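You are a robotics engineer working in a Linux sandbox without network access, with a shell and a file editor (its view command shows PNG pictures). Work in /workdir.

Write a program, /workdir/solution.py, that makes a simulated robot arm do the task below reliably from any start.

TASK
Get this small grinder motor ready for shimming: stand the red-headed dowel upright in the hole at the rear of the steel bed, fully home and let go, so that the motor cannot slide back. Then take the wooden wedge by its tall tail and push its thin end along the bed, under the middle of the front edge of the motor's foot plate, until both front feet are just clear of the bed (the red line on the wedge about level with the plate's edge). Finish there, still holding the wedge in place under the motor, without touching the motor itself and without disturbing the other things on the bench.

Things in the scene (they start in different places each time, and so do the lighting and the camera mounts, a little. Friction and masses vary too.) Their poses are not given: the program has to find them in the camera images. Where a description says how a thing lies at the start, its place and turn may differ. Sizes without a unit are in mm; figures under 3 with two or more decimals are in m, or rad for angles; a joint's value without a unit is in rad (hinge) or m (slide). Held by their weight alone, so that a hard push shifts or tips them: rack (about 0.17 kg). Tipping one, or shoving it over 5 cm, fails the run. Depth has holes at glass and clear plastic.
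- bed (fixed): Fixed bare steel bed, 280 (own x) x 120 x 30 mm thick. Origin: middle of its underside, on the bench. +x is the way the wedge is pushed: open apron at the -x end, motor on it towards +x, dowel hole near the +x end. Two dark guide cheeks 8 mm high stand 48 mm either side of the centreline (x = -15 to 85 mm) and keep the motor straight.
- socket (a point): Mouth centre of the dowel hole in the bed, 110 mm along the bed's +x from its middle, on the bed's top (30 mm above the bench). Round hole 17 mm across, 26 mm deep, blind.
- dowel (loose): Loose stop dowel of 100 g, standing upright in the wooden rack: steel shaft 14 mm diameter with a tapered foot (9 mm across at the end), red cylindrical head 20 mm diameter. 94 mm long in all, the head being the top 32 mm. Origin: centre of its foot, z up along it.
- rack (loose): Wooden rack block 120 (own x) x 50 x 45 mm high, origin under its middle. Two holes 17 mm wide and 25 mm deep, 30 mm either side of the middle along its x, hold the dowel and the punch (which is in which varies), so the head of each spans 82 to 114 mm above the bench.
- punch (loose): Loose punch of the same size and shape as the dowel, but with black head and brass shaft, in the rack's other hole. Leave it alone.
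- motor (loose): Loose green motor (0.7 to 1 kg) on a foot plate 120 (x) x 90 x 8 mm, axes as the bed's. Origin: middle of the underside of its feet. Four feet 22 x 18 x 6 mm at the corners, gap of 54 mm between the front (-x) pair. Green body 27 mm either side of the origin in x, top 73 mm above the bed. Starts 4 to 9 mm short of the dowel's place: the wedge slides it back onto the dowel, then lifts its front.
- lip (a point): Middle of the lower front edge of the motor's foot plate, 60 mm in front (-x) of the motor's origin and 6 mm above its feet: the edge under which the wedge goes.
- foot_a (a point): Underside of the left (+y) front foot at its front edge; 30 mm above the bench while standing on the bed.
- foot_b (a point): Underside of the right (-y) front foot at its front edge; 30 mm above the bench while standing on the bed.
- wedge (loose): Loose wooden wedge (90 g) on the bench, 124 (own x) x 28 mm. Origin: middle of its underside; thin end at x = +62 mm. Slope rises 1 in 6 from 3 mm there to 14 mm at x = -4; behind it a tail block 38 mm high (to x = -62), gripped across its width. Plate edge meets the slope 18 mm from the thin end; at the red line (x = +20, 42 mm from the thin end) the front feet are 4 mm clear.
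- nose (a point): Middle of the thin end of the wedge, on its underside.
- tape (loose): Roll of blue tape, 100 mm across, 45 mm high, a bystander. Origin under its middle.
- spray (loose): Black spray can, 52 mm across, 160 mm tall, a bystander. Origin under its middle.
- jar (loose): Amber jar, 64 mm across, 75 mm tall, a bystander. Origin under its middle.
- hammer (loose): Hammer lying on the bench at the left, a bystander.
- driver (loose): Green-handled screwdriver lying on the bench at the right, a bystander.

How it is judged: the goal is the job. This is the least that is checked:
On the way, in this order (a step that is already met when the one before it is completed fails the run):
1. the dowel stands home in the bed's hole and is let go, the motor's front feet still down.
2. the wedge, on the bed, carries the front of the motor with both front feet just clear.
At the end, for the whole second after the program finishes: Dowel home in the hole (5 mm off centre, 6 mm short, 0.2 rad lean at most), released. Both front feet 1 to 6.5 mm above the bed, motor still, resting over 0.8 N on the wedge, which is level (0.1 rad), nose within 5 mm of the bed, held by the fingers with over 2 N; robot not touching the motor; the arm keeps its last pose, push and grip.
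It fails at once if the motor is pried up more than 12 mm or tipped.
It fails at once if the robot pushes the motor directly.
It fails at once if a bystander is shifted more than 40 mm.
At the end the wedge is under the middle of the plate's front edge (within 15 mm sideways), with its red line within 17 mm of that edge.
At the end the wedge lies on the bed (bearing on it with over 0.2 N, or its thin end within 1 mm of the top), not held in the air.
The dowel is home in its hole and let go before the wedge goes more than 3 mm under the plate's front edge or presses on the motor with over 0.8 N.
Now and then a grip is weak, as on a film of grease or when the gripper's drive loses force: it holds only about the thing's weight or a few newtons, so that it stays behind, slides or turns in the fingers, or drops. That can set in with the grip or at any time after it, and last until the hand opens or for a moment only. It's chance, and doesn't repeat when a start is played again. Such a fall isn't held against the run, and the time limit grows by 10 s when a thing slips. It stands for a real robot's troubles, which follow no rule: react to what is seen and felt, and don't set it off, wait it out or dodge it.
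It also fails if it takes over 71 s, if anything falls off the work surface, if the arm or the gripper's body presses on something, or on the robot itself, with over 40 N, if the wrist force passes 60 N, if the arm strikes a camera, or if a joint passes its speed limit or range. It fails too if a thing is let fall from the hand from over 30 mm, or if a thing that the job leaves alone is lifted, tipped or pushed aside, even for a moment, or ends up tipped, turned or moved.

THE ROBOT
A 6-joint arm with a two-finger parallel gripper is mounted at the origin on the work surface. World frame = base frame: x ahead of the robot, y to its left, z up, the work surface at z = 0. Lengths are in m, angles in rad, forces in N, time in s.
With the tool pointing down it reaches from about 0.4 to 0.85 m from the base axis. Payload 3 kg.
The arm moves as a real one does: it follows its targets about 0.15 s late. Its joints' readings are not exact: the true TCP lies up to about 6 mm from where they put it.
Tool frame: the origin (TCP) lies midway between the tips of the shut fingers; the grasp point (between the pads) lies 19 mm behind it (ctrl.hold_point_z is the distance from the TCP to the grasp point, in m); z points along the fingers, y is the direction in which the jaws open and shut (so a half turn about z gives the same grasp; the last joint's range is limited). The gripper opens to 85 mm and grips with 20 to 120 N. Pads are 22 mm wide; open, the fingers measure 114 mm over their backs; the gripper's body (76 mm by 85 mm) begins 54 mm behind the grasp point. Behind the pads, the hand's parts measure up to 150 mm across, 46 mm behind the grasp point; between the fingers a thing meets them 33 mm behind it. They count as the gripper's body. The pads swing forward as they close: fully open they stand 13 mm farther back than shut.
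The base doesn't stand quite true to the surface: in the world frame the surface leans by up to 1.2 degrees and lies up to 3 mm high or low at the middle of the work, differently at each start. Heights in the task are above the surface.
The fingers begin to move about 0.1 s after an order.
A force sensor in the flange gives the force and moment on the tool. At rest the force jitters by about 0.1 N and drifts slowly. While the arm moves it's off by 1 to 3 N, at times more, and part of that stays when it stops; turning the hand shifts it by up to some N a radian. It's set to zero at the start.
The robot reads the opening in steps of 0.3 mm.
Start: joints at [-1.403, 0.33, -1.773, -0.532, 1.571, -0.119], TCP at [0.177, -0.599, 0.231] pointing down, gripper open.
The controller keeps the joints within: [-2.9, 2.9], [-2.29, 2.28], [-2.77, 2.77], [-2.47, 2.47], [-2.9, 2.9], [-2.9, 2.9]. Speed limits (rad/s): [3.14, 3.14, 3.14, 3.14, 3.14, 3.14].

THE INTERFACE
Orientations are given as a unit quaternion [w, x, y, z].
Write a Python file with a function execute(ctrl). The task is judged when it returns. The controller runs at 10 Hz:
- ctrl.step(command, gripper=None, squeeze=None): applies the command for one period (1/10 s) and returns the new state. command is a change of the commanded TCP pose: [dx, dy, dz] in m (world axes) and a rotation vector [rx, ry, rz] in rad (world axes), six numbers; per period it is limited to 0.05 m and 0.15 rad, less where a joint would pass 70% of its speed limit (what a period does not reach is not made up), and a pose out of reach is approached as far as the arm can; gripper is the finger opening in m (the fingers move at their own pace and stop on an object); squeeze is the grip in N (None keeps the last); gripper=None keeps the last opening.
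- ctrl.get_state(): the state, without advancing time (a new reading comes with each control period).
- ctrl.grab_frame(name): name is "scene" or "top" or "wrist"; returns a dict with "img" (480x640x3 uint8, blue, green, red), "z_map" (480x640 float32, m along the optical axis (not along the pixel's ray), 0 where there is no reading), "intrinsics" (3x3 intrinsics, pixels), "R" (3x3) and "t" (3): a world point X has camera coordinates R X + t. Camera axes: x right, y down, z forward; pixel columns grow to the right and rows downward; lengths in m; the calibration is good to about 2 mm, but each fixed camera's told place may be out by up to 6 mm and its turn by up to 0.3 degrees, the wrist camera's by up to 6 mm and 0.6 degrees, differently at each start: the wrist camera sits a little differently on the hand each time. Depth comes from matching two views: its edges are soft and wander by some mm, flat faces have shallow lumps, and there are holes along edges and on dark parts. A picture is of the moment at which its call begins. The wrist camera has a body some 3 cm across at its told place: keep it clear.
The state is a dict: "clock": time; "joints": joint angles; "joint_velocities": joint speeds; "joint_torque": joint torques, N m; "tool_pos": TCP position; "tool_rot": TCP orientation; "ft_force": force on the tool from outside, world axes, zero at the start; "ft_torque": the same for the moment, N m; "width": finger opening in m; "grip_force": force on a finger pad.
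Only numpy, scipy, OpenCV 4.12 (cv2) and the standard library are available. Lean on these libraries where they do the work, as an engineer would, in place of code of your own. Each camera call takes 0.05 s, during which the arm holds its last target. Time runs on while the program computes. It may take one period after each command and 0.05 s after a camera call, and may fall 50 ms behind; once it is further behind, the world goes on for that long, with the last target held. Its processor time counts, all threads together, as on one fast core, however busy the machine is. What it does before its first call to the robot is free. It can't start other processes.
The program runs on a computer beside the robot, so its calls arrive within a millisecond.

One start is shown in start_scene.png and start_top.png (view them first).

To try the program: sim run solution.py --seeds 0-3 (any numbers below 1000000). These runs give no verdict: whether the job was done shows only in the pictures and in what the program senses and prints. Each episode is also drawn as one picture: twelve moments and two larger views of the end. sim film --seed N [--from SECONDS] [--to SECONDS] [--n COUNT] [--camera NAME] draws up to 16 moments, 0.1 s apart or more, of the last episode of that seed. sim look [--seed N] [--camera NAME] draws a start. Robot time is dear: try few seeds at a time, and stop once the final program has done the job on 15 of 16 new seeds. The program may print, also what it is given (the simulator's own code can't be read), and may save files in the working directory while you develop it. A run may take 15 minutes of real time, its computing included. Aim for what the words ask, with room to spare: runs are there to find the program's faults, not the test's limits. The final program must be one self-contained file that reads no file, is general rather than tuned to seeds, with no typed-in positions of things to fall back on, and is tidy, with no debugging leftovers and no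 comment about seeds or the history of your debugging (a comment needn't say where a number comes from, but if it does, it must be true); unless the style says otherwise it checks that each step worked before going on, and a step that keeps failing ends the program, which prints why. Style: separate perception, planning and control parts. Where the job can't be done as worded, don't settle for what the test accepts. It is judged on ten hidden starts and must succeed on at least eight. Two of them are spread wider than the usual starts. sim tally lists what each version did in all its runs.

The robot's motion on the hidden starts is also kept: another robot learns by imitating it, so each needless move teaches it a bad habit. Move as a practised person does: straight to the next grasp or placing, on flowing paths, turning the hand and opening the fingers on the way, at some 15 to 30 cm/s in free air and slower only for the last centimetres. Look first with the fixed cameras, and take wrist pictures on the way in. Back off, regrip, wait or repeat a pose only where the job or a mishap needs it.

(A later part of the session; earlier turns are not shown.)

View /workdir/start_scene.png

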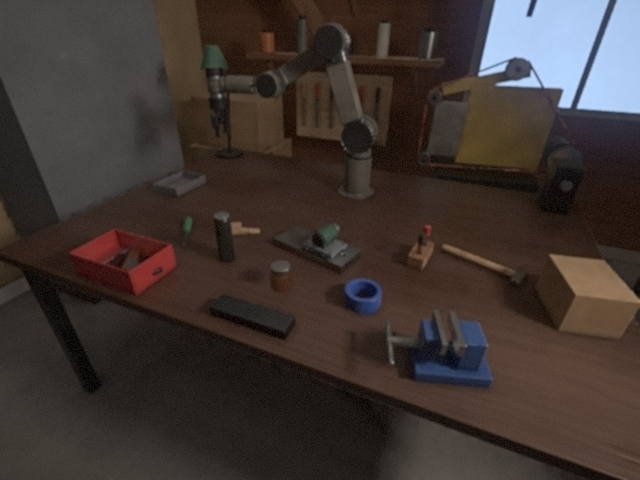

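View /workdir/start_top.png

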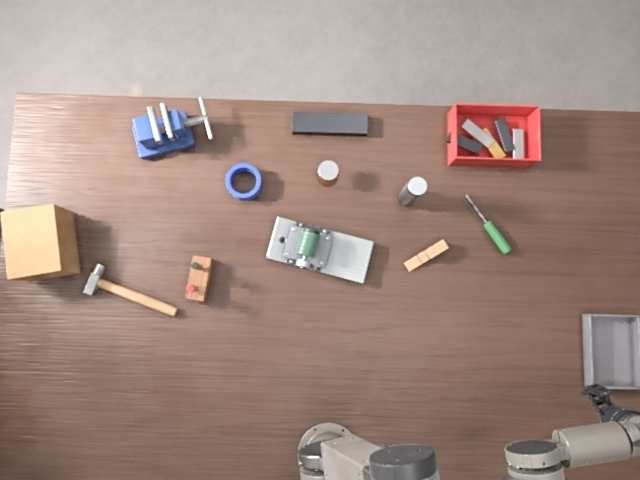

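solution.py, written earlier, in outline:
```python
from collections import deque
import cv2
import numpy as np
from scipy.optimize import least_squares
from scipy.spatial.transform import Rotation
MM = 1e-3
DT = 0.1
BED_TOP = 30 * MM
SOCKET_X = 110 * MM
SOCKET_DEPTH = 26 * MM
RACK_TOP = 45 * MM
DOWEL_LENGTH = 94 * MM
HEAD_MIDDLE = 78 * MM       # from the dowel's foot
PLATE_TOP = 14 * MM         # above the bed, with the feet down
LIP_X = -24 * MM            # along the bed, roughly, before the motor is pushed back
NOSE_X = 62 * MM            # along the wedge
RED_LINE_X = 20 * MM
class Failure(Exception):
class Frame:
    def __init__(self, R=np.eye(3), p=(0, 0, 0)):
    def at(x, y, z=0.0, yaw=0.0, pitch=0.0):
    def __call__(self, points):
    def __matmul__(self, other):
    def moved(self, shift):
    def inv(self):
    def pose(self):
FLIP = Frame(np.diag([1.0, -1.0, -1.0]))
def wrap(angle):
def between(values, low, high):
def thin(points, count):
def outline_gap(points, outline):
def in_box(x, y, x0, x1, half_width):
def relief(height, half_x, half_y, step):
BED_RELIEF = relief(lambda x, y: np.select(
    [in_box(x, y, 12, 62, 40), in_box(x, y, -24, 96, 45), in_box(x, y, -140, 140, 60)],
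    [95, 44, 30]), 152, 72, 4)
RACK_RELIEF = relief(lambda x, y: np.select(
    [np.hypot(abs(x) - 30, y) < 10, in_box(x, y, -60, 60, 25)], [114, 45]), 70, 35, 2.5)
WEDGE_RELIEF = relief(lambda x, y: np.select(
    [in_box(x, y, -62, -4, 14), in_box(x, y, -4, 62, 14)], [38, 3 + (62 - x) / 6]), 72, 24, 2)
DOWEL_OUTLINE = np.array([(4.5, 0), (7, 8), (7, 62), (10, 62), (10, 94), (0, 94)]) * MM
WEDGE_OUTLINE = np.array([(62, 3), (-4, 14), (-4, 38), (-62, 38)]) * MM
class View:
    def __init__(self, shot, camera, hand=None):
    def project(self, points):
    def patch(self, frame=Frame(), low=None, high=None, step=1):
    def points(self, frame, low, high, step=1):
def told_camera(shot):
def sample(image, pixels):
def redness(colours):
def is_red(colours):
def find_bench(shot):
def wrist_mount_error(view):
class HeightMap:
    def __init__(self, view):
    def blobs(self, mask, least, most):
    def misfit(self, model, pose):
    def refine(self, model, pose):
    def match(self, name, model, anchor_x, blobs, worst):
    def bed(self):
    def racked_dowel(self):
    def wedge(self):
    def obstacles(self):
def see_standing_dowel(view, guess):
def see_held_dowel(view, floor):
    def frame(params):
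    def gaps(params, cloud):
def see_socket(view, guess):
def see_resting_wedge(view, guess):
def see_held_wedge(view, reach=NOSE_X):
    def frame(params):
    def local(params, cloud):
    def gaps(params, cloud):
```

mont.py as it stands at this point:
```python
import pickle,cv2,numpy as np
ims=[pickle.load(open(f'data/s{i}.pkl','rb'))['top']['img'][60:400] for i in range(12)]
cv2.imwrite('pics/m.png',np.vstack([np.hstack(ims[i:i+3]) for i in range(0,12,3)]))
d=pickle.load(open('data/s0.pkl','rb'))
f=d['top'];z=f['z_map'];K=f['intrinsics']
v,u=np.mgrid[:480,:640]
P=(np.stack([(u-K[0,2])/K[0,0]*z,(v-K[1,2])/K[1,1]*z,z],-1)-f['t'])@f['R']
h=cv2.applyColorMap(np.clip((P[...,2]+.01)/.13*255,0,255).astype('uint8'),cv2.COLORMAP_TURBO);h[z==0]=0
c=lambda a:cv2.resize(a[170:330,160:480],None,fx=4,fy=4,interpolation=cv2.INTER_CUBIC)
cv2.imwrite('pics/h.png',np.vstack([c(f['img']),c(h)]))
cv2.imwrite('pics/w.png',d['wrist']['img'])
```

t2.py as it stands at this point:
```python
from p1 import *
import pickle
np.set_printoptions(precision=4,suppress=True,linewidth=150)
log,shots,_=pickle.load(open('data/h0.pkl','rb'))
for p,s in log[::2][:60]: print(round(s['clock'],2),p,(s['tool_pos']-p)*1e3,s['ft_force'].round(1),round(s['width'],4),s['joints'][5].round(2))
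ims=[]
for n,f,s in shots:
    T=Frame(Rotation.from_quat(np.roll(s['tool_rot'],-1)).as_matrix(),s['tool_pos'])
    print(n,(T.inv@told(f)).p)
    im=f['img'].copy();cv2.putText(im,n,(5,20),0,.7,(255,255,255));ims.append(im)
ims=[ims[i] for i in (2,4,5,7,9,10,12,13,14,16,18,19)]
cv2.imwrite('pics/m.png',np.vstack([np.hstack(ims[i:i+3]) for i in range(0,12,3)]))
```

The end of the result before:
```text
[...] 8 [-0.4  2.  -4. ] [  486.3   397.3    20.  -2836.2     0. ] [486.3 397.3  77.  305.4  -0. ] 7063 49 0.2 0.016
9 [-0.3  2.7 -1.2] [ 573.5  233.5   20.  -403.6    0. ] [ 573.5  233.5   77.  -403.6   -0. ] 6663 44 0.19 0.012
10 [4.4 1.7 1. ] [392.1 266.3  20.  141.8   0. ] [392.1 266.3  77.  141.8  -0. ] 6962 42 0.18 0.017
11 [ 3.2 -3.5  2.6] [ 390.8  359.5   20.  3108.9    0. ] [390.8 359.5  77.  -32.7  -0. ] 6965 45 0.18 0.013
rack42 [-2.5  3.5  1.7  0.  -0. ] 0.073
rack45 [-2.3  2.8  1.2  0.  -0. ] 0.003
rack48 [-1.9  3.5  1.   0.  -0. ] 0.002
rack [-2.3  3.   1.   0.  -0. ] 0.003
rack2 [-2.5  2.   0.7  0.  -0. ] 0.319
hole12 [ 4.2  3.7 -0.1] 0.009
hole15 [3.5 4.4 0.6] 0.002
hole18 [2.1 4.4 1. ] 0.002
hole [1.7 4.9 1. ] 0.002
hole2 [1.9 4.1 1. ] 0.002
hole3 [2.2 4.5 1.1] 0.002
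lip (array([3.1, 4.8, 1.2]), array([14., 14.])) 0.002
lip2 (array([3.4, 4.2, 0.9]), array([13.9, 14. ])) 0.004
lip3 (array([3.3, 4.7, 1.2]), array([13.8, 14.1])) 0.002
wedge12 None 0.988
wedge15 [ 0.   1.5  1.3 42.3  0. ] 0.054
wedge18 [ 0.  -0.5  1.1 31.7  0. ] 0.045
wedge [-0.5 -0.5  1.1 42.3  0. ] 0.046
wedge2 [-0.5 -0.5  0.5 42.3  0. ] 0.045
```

```bash
cd /workdir; cat solution.py harness.txt > dev.py; sim run dev.py --seeds 0; cat > fl.py <<'E'
import pickle,sys,numpy as np
np.set_printoptions(precision=1,suppress=True,linewidth=200)
log,shots=pickle.load(open(f'data/r{sys.argv[1]}.pkl','rb'))
a,b=map(float,sys.argv[2:4])
for c,g,s in log:
    if a<=s['clock']<=b: print('%.2f'%s['clock'],c[:3]*1e3,s['tool_pos']*1e3,s['ft_force'],'w%.1f g%.1f'%(s['width']*1e3,s['grip_force']))
E
python3 fl.py 0 4 30
```

```text
seed 0: stopped at 22.61 s: the program stopped with an error, or used up its computing time (22.61 s, 0.16 s of it while the program computed)
  peaks (forces smoothed over 0.04 s; joint_speed as a share of its limit): {'wrist_N': 19.32, 'joint_speed': 0.46}
  printed:
    Traceback (most recent call last):
      File "/workdir/dev.py", line 813, in execute
        pickle.dump((r.log,r.shots),open('data/r%d.pkl'%n,'wb'))
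        ~~~~~~~~~~~^^^^^^^^^^^^^^^^^^^^^^^^^^^^^^^^^^^^^^^^^^^^^
    OSError: [Errno 27] File too large
    4.11 head [-2.6  2.8  1.3] 0.0504 0.1148
    4.46 head [-0.  -0.6 -0.8] 0.0086 0.0623
    5.46 grip 0.0186
    5.81 held [ -0.2   0.2 -58.6  -0.   -5.9] socket None 0.2882 -0.0387
    6.16 held [ -0.6   0.3 -58.5  -0.   -1.3] socket None 0.2888 -0.016
    6.51 held [ -0.4   0.2 -58.5  -0.   -3.8] socket None 0.2833 0.0094
    6.86 held [ -0.5   0.1 -58.6  -0.   -2.3] socket None 0.2396 0.0133
    7.21 held [ -0.5   0.3 -58.6  -0.   -2.6] socket None 0.1784 0.0183
    7.56 held [ -0.4   0.2 -58.5  -0.   -3.2] socket None 0.1164 0.0185
    7.91 held [ -0.5   0.2 -58.5  -0.   -2.8] socket None 0.0552 0.0187
    8.16 held [ -0.5   0.2 -58.6  -0.   -2.9] socket None 0.0213 0.0174
    8.31 held [ -0.6   0.3 -58.6  -0.   -0.8] socket None 0.0101 0.0131
    8.46 held [ -0.5   0.3 -58.5  -0.   -3.1] socket None 0.0054 0.006
    10.76 press True [ -0.4  -0.6 -25.8]
    13.31 wedge None 0.0481 0.1095
    13.46 wedge [ 2.5 -2.   0.3 21.1  0. ] 0.0233 0.0939
    13.61 wedge [ 0.   0.  -0.1  0.   0. ] 0.0098 0.077
    14.61 grip 0.027
    14.96 held [ 29.2   0.  -10.   -0.    8.2] lip None 0.2296 -0.0317
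    15.31 held [ 29.2   0.  -10.1  -0.    9.2] lip None 0.2228 -0.0082
    15.66 held [ 29.1   0.  -10.1  -0.    7.8] lip None 0.1742 0.0218
    16.01 held [ 29.2   0.  -10.1  -0.    9.4] lip None 0.1053 0.0338
    16.36 held [ 29.1   0.  -10.1  -0.    8. ] lip None 0.0404 0.0344
    16.51 held [ 29.1   0.  -10.1  -0.    9.7] lip None 0.0209 0.0342
    16.66 held [ 29.1   0.  -10.1  -0.    8.5] lip None 0.0096 0.0304
    16.81 held [ 29.1   0.  -10.2  -0.    7.6] lip (array([-1.9,  1. ,  0.2]), array([13.3, 13.8])) 0.0043 0.0208
    16.96 held [ 29.3   0.  -10.2  -0.    7.8] lip (array([ 0.7, -0.3,  0. ]), array([13.2, 13.8])) 0.0036 0.0089
    17.11 held [ 29.1   0.  -10.1  -0.    8. ] lip None 0.0029 0.0022
    17.26 held [ 29.1   0.  -10.2  -0.    8.1] lip (array([-0.3,  0.2, -0. ]), array([13.4, 14. ])) 0.0029 0.001
    17.41 held [ 29.1   0.  -10.1  -0.    8.5] lip (array([ 0.7, -0.1,  0. ]), array([13.6, 13.9])) 0.0029 0.0014
    17.56 held [ 29.2   0.  -10.2  -0.    8.4] lip (array([-0.5,  0.1, -0. ]), array([13.7, 13.8])) 0.0006 0.0003
    17.71 held [ 29.2   0.  -10.2  -0.    7.8] lip (array([-0.1, -0. , -0. ]), array([13.5, 13.9])) 0.0008 -0.0004
    17.86 held [ 29.2   0.  -10.2  -0.    7.1] lip (array([ 0.2, -0.2, -0. ]), array([13.8, 13.9])) 0.0007 -0.0004
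    18.01 held [ 29.2   0.  -10.2  -0.    8.1] lip (array([0. , 0.2, 0. ]), array([13.6, 13.9])) 0.0007 -0.0004
    18.81 press True [-76.1  -0.2   0.1]
    18.86 push -14.1425 [ 29.2   0.  -10.1  -0.    9.3] (array([-0.1,  0.4,  0. ]), array([13.5, 13.8])) [-2.3  1.8 16.4]
    19.01 push -13.9819 [ 29.2   0.  -10.2  -0.   10.3] (array([-0.1, -0.5,  0. ]), array([13.5, 13.8])) [-2.5 -2.  18.7]
    19.16 push -11.4517 [ 29.1   0.  -10.2  -0.   11.4] (array([ 0.2,  0. , -0. ]), array([13.7, 14. ])) [-0.4 -3.7 15. ]
    19.31 push -7.8384 [ 29.1   0.  -10.2  -0.   10.2] (array([ 0.1, -0.1,  0. ]), array([13.9, 13.9])) [-0.9 -2.6 11.5]
    19.46 push -3.786 [ 29.1   0.  -10.2  -0.   11.9] (array([ 0.3, -0. ,  0. ]), array([13.8, 13.8])) [-0.2 -2.   7.9]
    19.61 push 0.1172 [ 29.1   0.  -10.2  -0.   11.1] (array([-0.1, -0.1, -0. ]), array([13.9, 13.9])) [ 1.1 -0.5  3.3]
    19.76 push 4.4091 [ 29.2   0.  -10.2  -0.    8.8] (array([ 0.3, -0.3,  0.1]), array([13.8, 14. ])) [-0.1 -1.   4.1]
    19.91 push 8.2594 [ 28.9   0.  -10.2  -0.   10. ] (array([ 0.1,  0. , -0.1]), array([14., 14.])) [-0.3 -1.9  6.6]
    20.06 push 11.9476 [ 29.1   0.  -10.2  -0.   11.5] (array([ 0.6, -0. ,  0. ]), array([13.9, 14. ])) [-0.1 -1.3  6.2]
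    20.21 push 15.4654 [ 29.1   0.  -10.2  -0.   10.4] (array([0.2, 0.1, 0. ]), array([13.9, 14. ])) [ 0.  -3.  10.6]
    20.36 push 19.0577 [ 29.    0.  -10.1  -0.    8.7] (array([ 1.1, -0.2,  0. ]), array([13.9, 14.1])) [-1.  -4.2  8.6]
    20.51 push 21.7827 [ 29.2   0.  -10.2  -0.   10.1] (array([ 3.8, -0. , -0. ]), array([13.9, 14. ])) [-0.7 -4.7  7.8]
    20.66 push 22.2249 [ 28.9   0.  -10.2  -0.   10.8] (array([3. , 0.4, 0. ]), array([14.1, 14.1])) [-0.3 -4.2  5.4]
    20.81 push 22.9906 [ 29.2   0.  -10.1  -0.    8.6] (array([ 0.2,  0.2, -0. ]), array([14.7, 14.8])) [-1.4 -5.2  8.1]
    20.96 push 27.0102 [ 29.1   0.  -10.1  -0.    7.7] (array([ 0. , -0.3,  0. ]), array([15.3, 15.4])) [-1.5 -5.6  8.3]
    21.11 push 30.9635 [ 29.1   0.  -10.2  -0.    9.6] (array([ 0.1,  0.1, -0. ]), array([16. , 16.1])) [-1.5 -5.9  8.7]
    21.26 push 34.7222 [ 29.2   0.  -10.1  -0.    8. ] (array([ 0.1, -0.2,  0. ]), array([16.6, 16.8])) [-1.1 -5.1  8.9]
    21.41 push 37.8057 [ 29.1   0.  -10.1  -0.    8.5] (array([ 0.2,  0.2, -0. ]), array([17.1, 17.3])) [-1.  -4.6  8.5]
    21.56 push 39.2766 [ 29.1   0.  -10.2  -0.   11.4] (array([ 0.1, -0.1, -0. ]), array([17.3, 17.6])) [-1.1 -4.   6.5]
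    21.71 push 40.1621 [ 29.2   0.  -10.2  -0.    7.5] (array([-0.1, -0.1,  0. ]), array([17.5, 17.8])) [-0.7 -4.2  5.9]
    21.86 push 40.9593 [ 29.1   0.  -10.2  -0.    8.9] (array([ 0. ,  0.1, -0. ]), array([17.6, 17.7])) [-0.5 -4.3  6.5]
    22.01 push 41.1091 [ 29.    0.  -10.3  -0.   12.2] (array([-0. , -0.1,  0. ]), array([17.6, 17.7])) [-0.2 -4.1  6.7]
    record 0
seed 0 drawn, picture: /workdir/pics/film_14_0.png
1 run
Traceback (most recent call last):
  File "/workdir/fl.py", line 3, in <module>
    log,shots=pickle.load(open(f'data/r{sys.argv[1]}.pkl','rb'))
              ~~~~~~~~~~~^^^^^^^^^^^^^^^^^^^^^^^^^^^^^^^^^^^^^^^
_pickle.UnpicklingError: pickle data was truncated
```

View /workdir/pics/film_14_0.png

```bash
cd /workdir; ls -la data/r0.pkl; wc -l solution.py; sim film --seed 0 --from 7.7 --to 9.2 --n 6 --camera wrist
```

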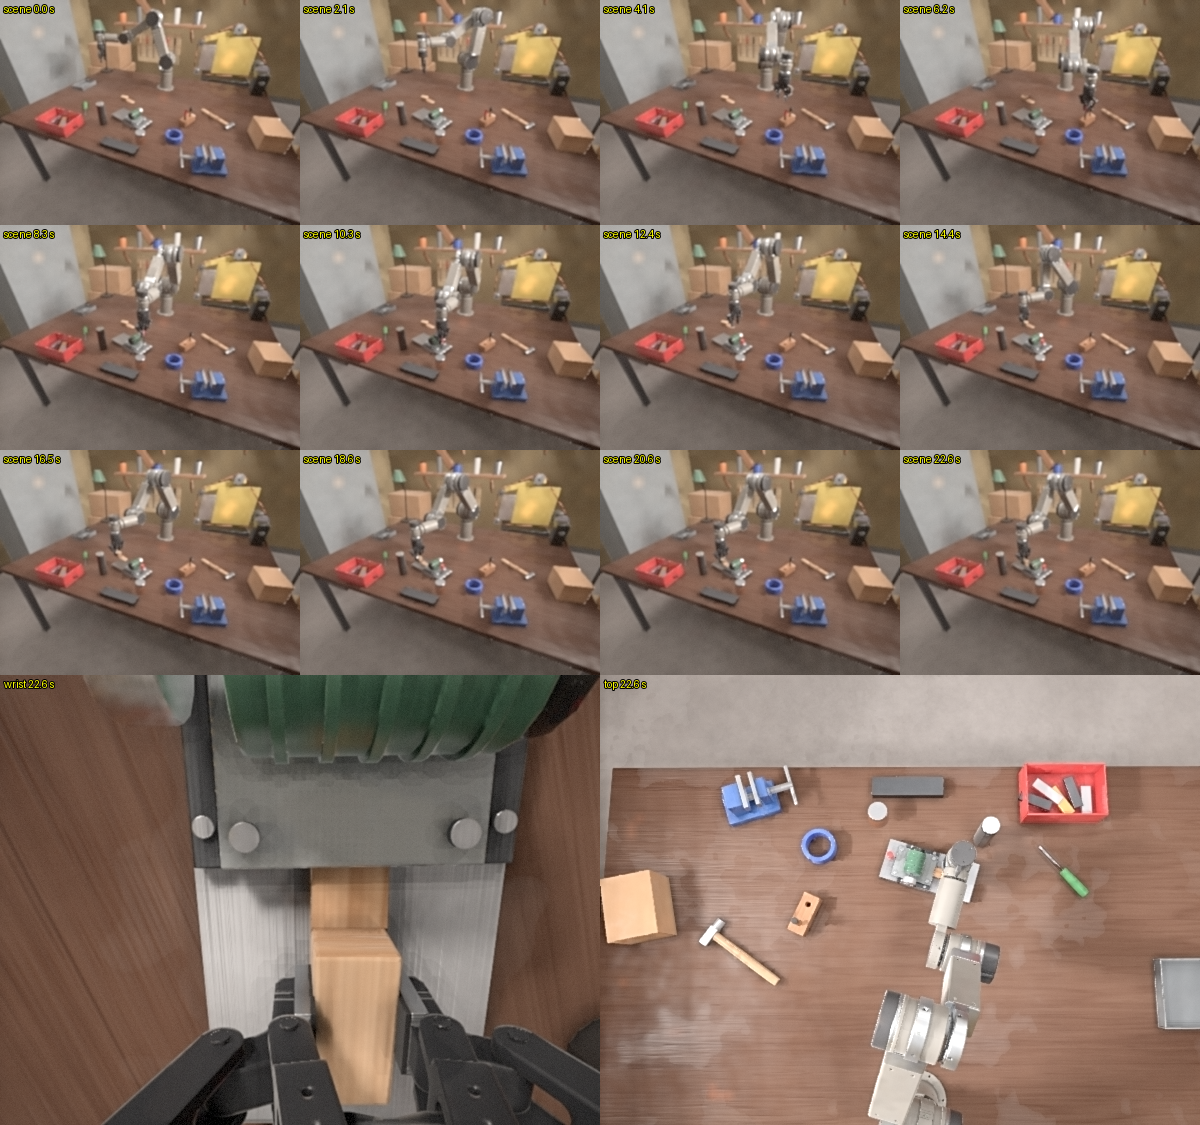

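```text
-rw-r--r-- 1 agent agent 67108864 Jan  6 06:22 data/r0.pkl
790 solution.py
picture: /workdir/pics/part_0_0.png
```

View /workdir/pics/part_0_0.png

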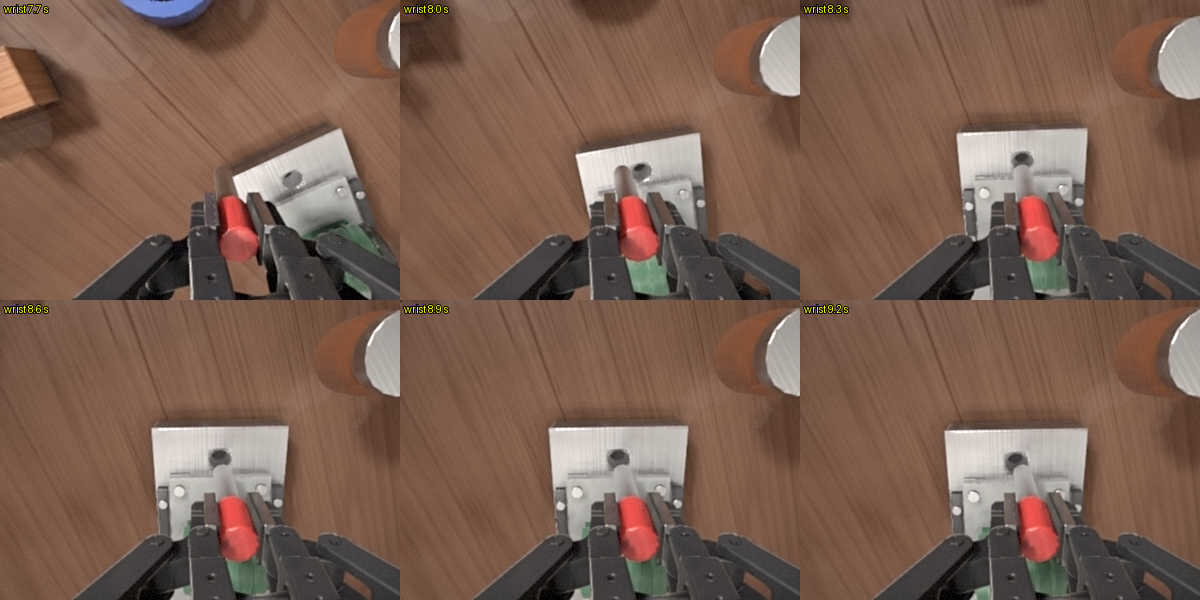

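```bash
cd /workdir; rm data/r0.pkl; cat > t6.py <<'E'
from solution import *
import pickle,time
np.set_printoptions(precision=1,suppress=True,linewidth=150)
class C:
    def __init__(s,d): s.d=d
    def grab_frame(s,n): return s.d[n]
    def get_state(s): return s.d['state']
d=pickle.load(open(f'data/s0.pkl','rb'));j=Job(C(d))
log,shots,fr=pickle.load(open('data/h0.pkl','rb'))
def outline(view,guess):
    points,_=view.points(guess,(-10,-78,-12),(48,78,12))
    level=np.median(points[:,2])
    x,y,_=points[abs(points[:,2]-level)<2*MM].T
    ends=[np.percentile(x[between(y*s,20*MM,45*MM)],99) for s in (-1,1)]
    r,l=np.percentile(y[between(np.mean(ends)-x,5*MM,25*MM)],(.5,99.5))
    return guess@Frame.at(np.mean(ends)+.4*MM-30*MM,(r+l)/2,level,(ends[0]-ends[1])/.065),l-r
ims=[]
for n,f,s in shots:
    j.arm.state=s;v=j.arm.view(f)
    if 'hole' in n:
        r=see_socket(v,j.socket);o,w=outline(v,j.socket)
        print(n,j.socket.inv(r.p)*1e3,(j.socket.inv@o).pose*1e3,w*1e3)
        g=np.mgrid[40:-20:-.15,30:-30:-.15].reshape(2,-1).T*MM
        uv=v.project(o(np.c_[g,0*g[:,0]])).reshape(400,400,2).astype('float32')
        im=cv2.remap(v.img,uv,None,cv2.INTER_CUBIC)
        cv2.circle(im,(200,267),57,(0,0,255));cv2.line(im,(0,67),(400,67),(0,0,255));ims.append(im)
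cv2.imwrite('pics/m.png',np.vstack([np.hstack(ims[:3]),np.hstack(ims[3:])]))
E
python3 t6.py
```

View /workdir/pics/m.png

```text
hole12 [ 4.2  3.7 -0.1] [ 4.2  4.  -0.1 18.3 -0. ] 117.07678110720582
hole15 [3.5 4.4 0.6] [ 2.5  4.5  0.6 19.8 -0. ] 117.23162422188506
hole18 [2.1 4.4 1. ] [ 1.7  4.7  0.9 10.3 -0. ] 117.35799971089395
hole [1.7 4.9 1. ] [ 1.2  4.9  1.  13.3 -0. ] 117.0246196095249
hole2 [1.9 4.1 1. ] [ 1.3  4.7  1.  18.2 -0. ] 117.51769640963393
hole3 [2.2 4.5 1.1] [ 1.2  5.1  1.1 13.4 -0. ] 116.70581293104361
```

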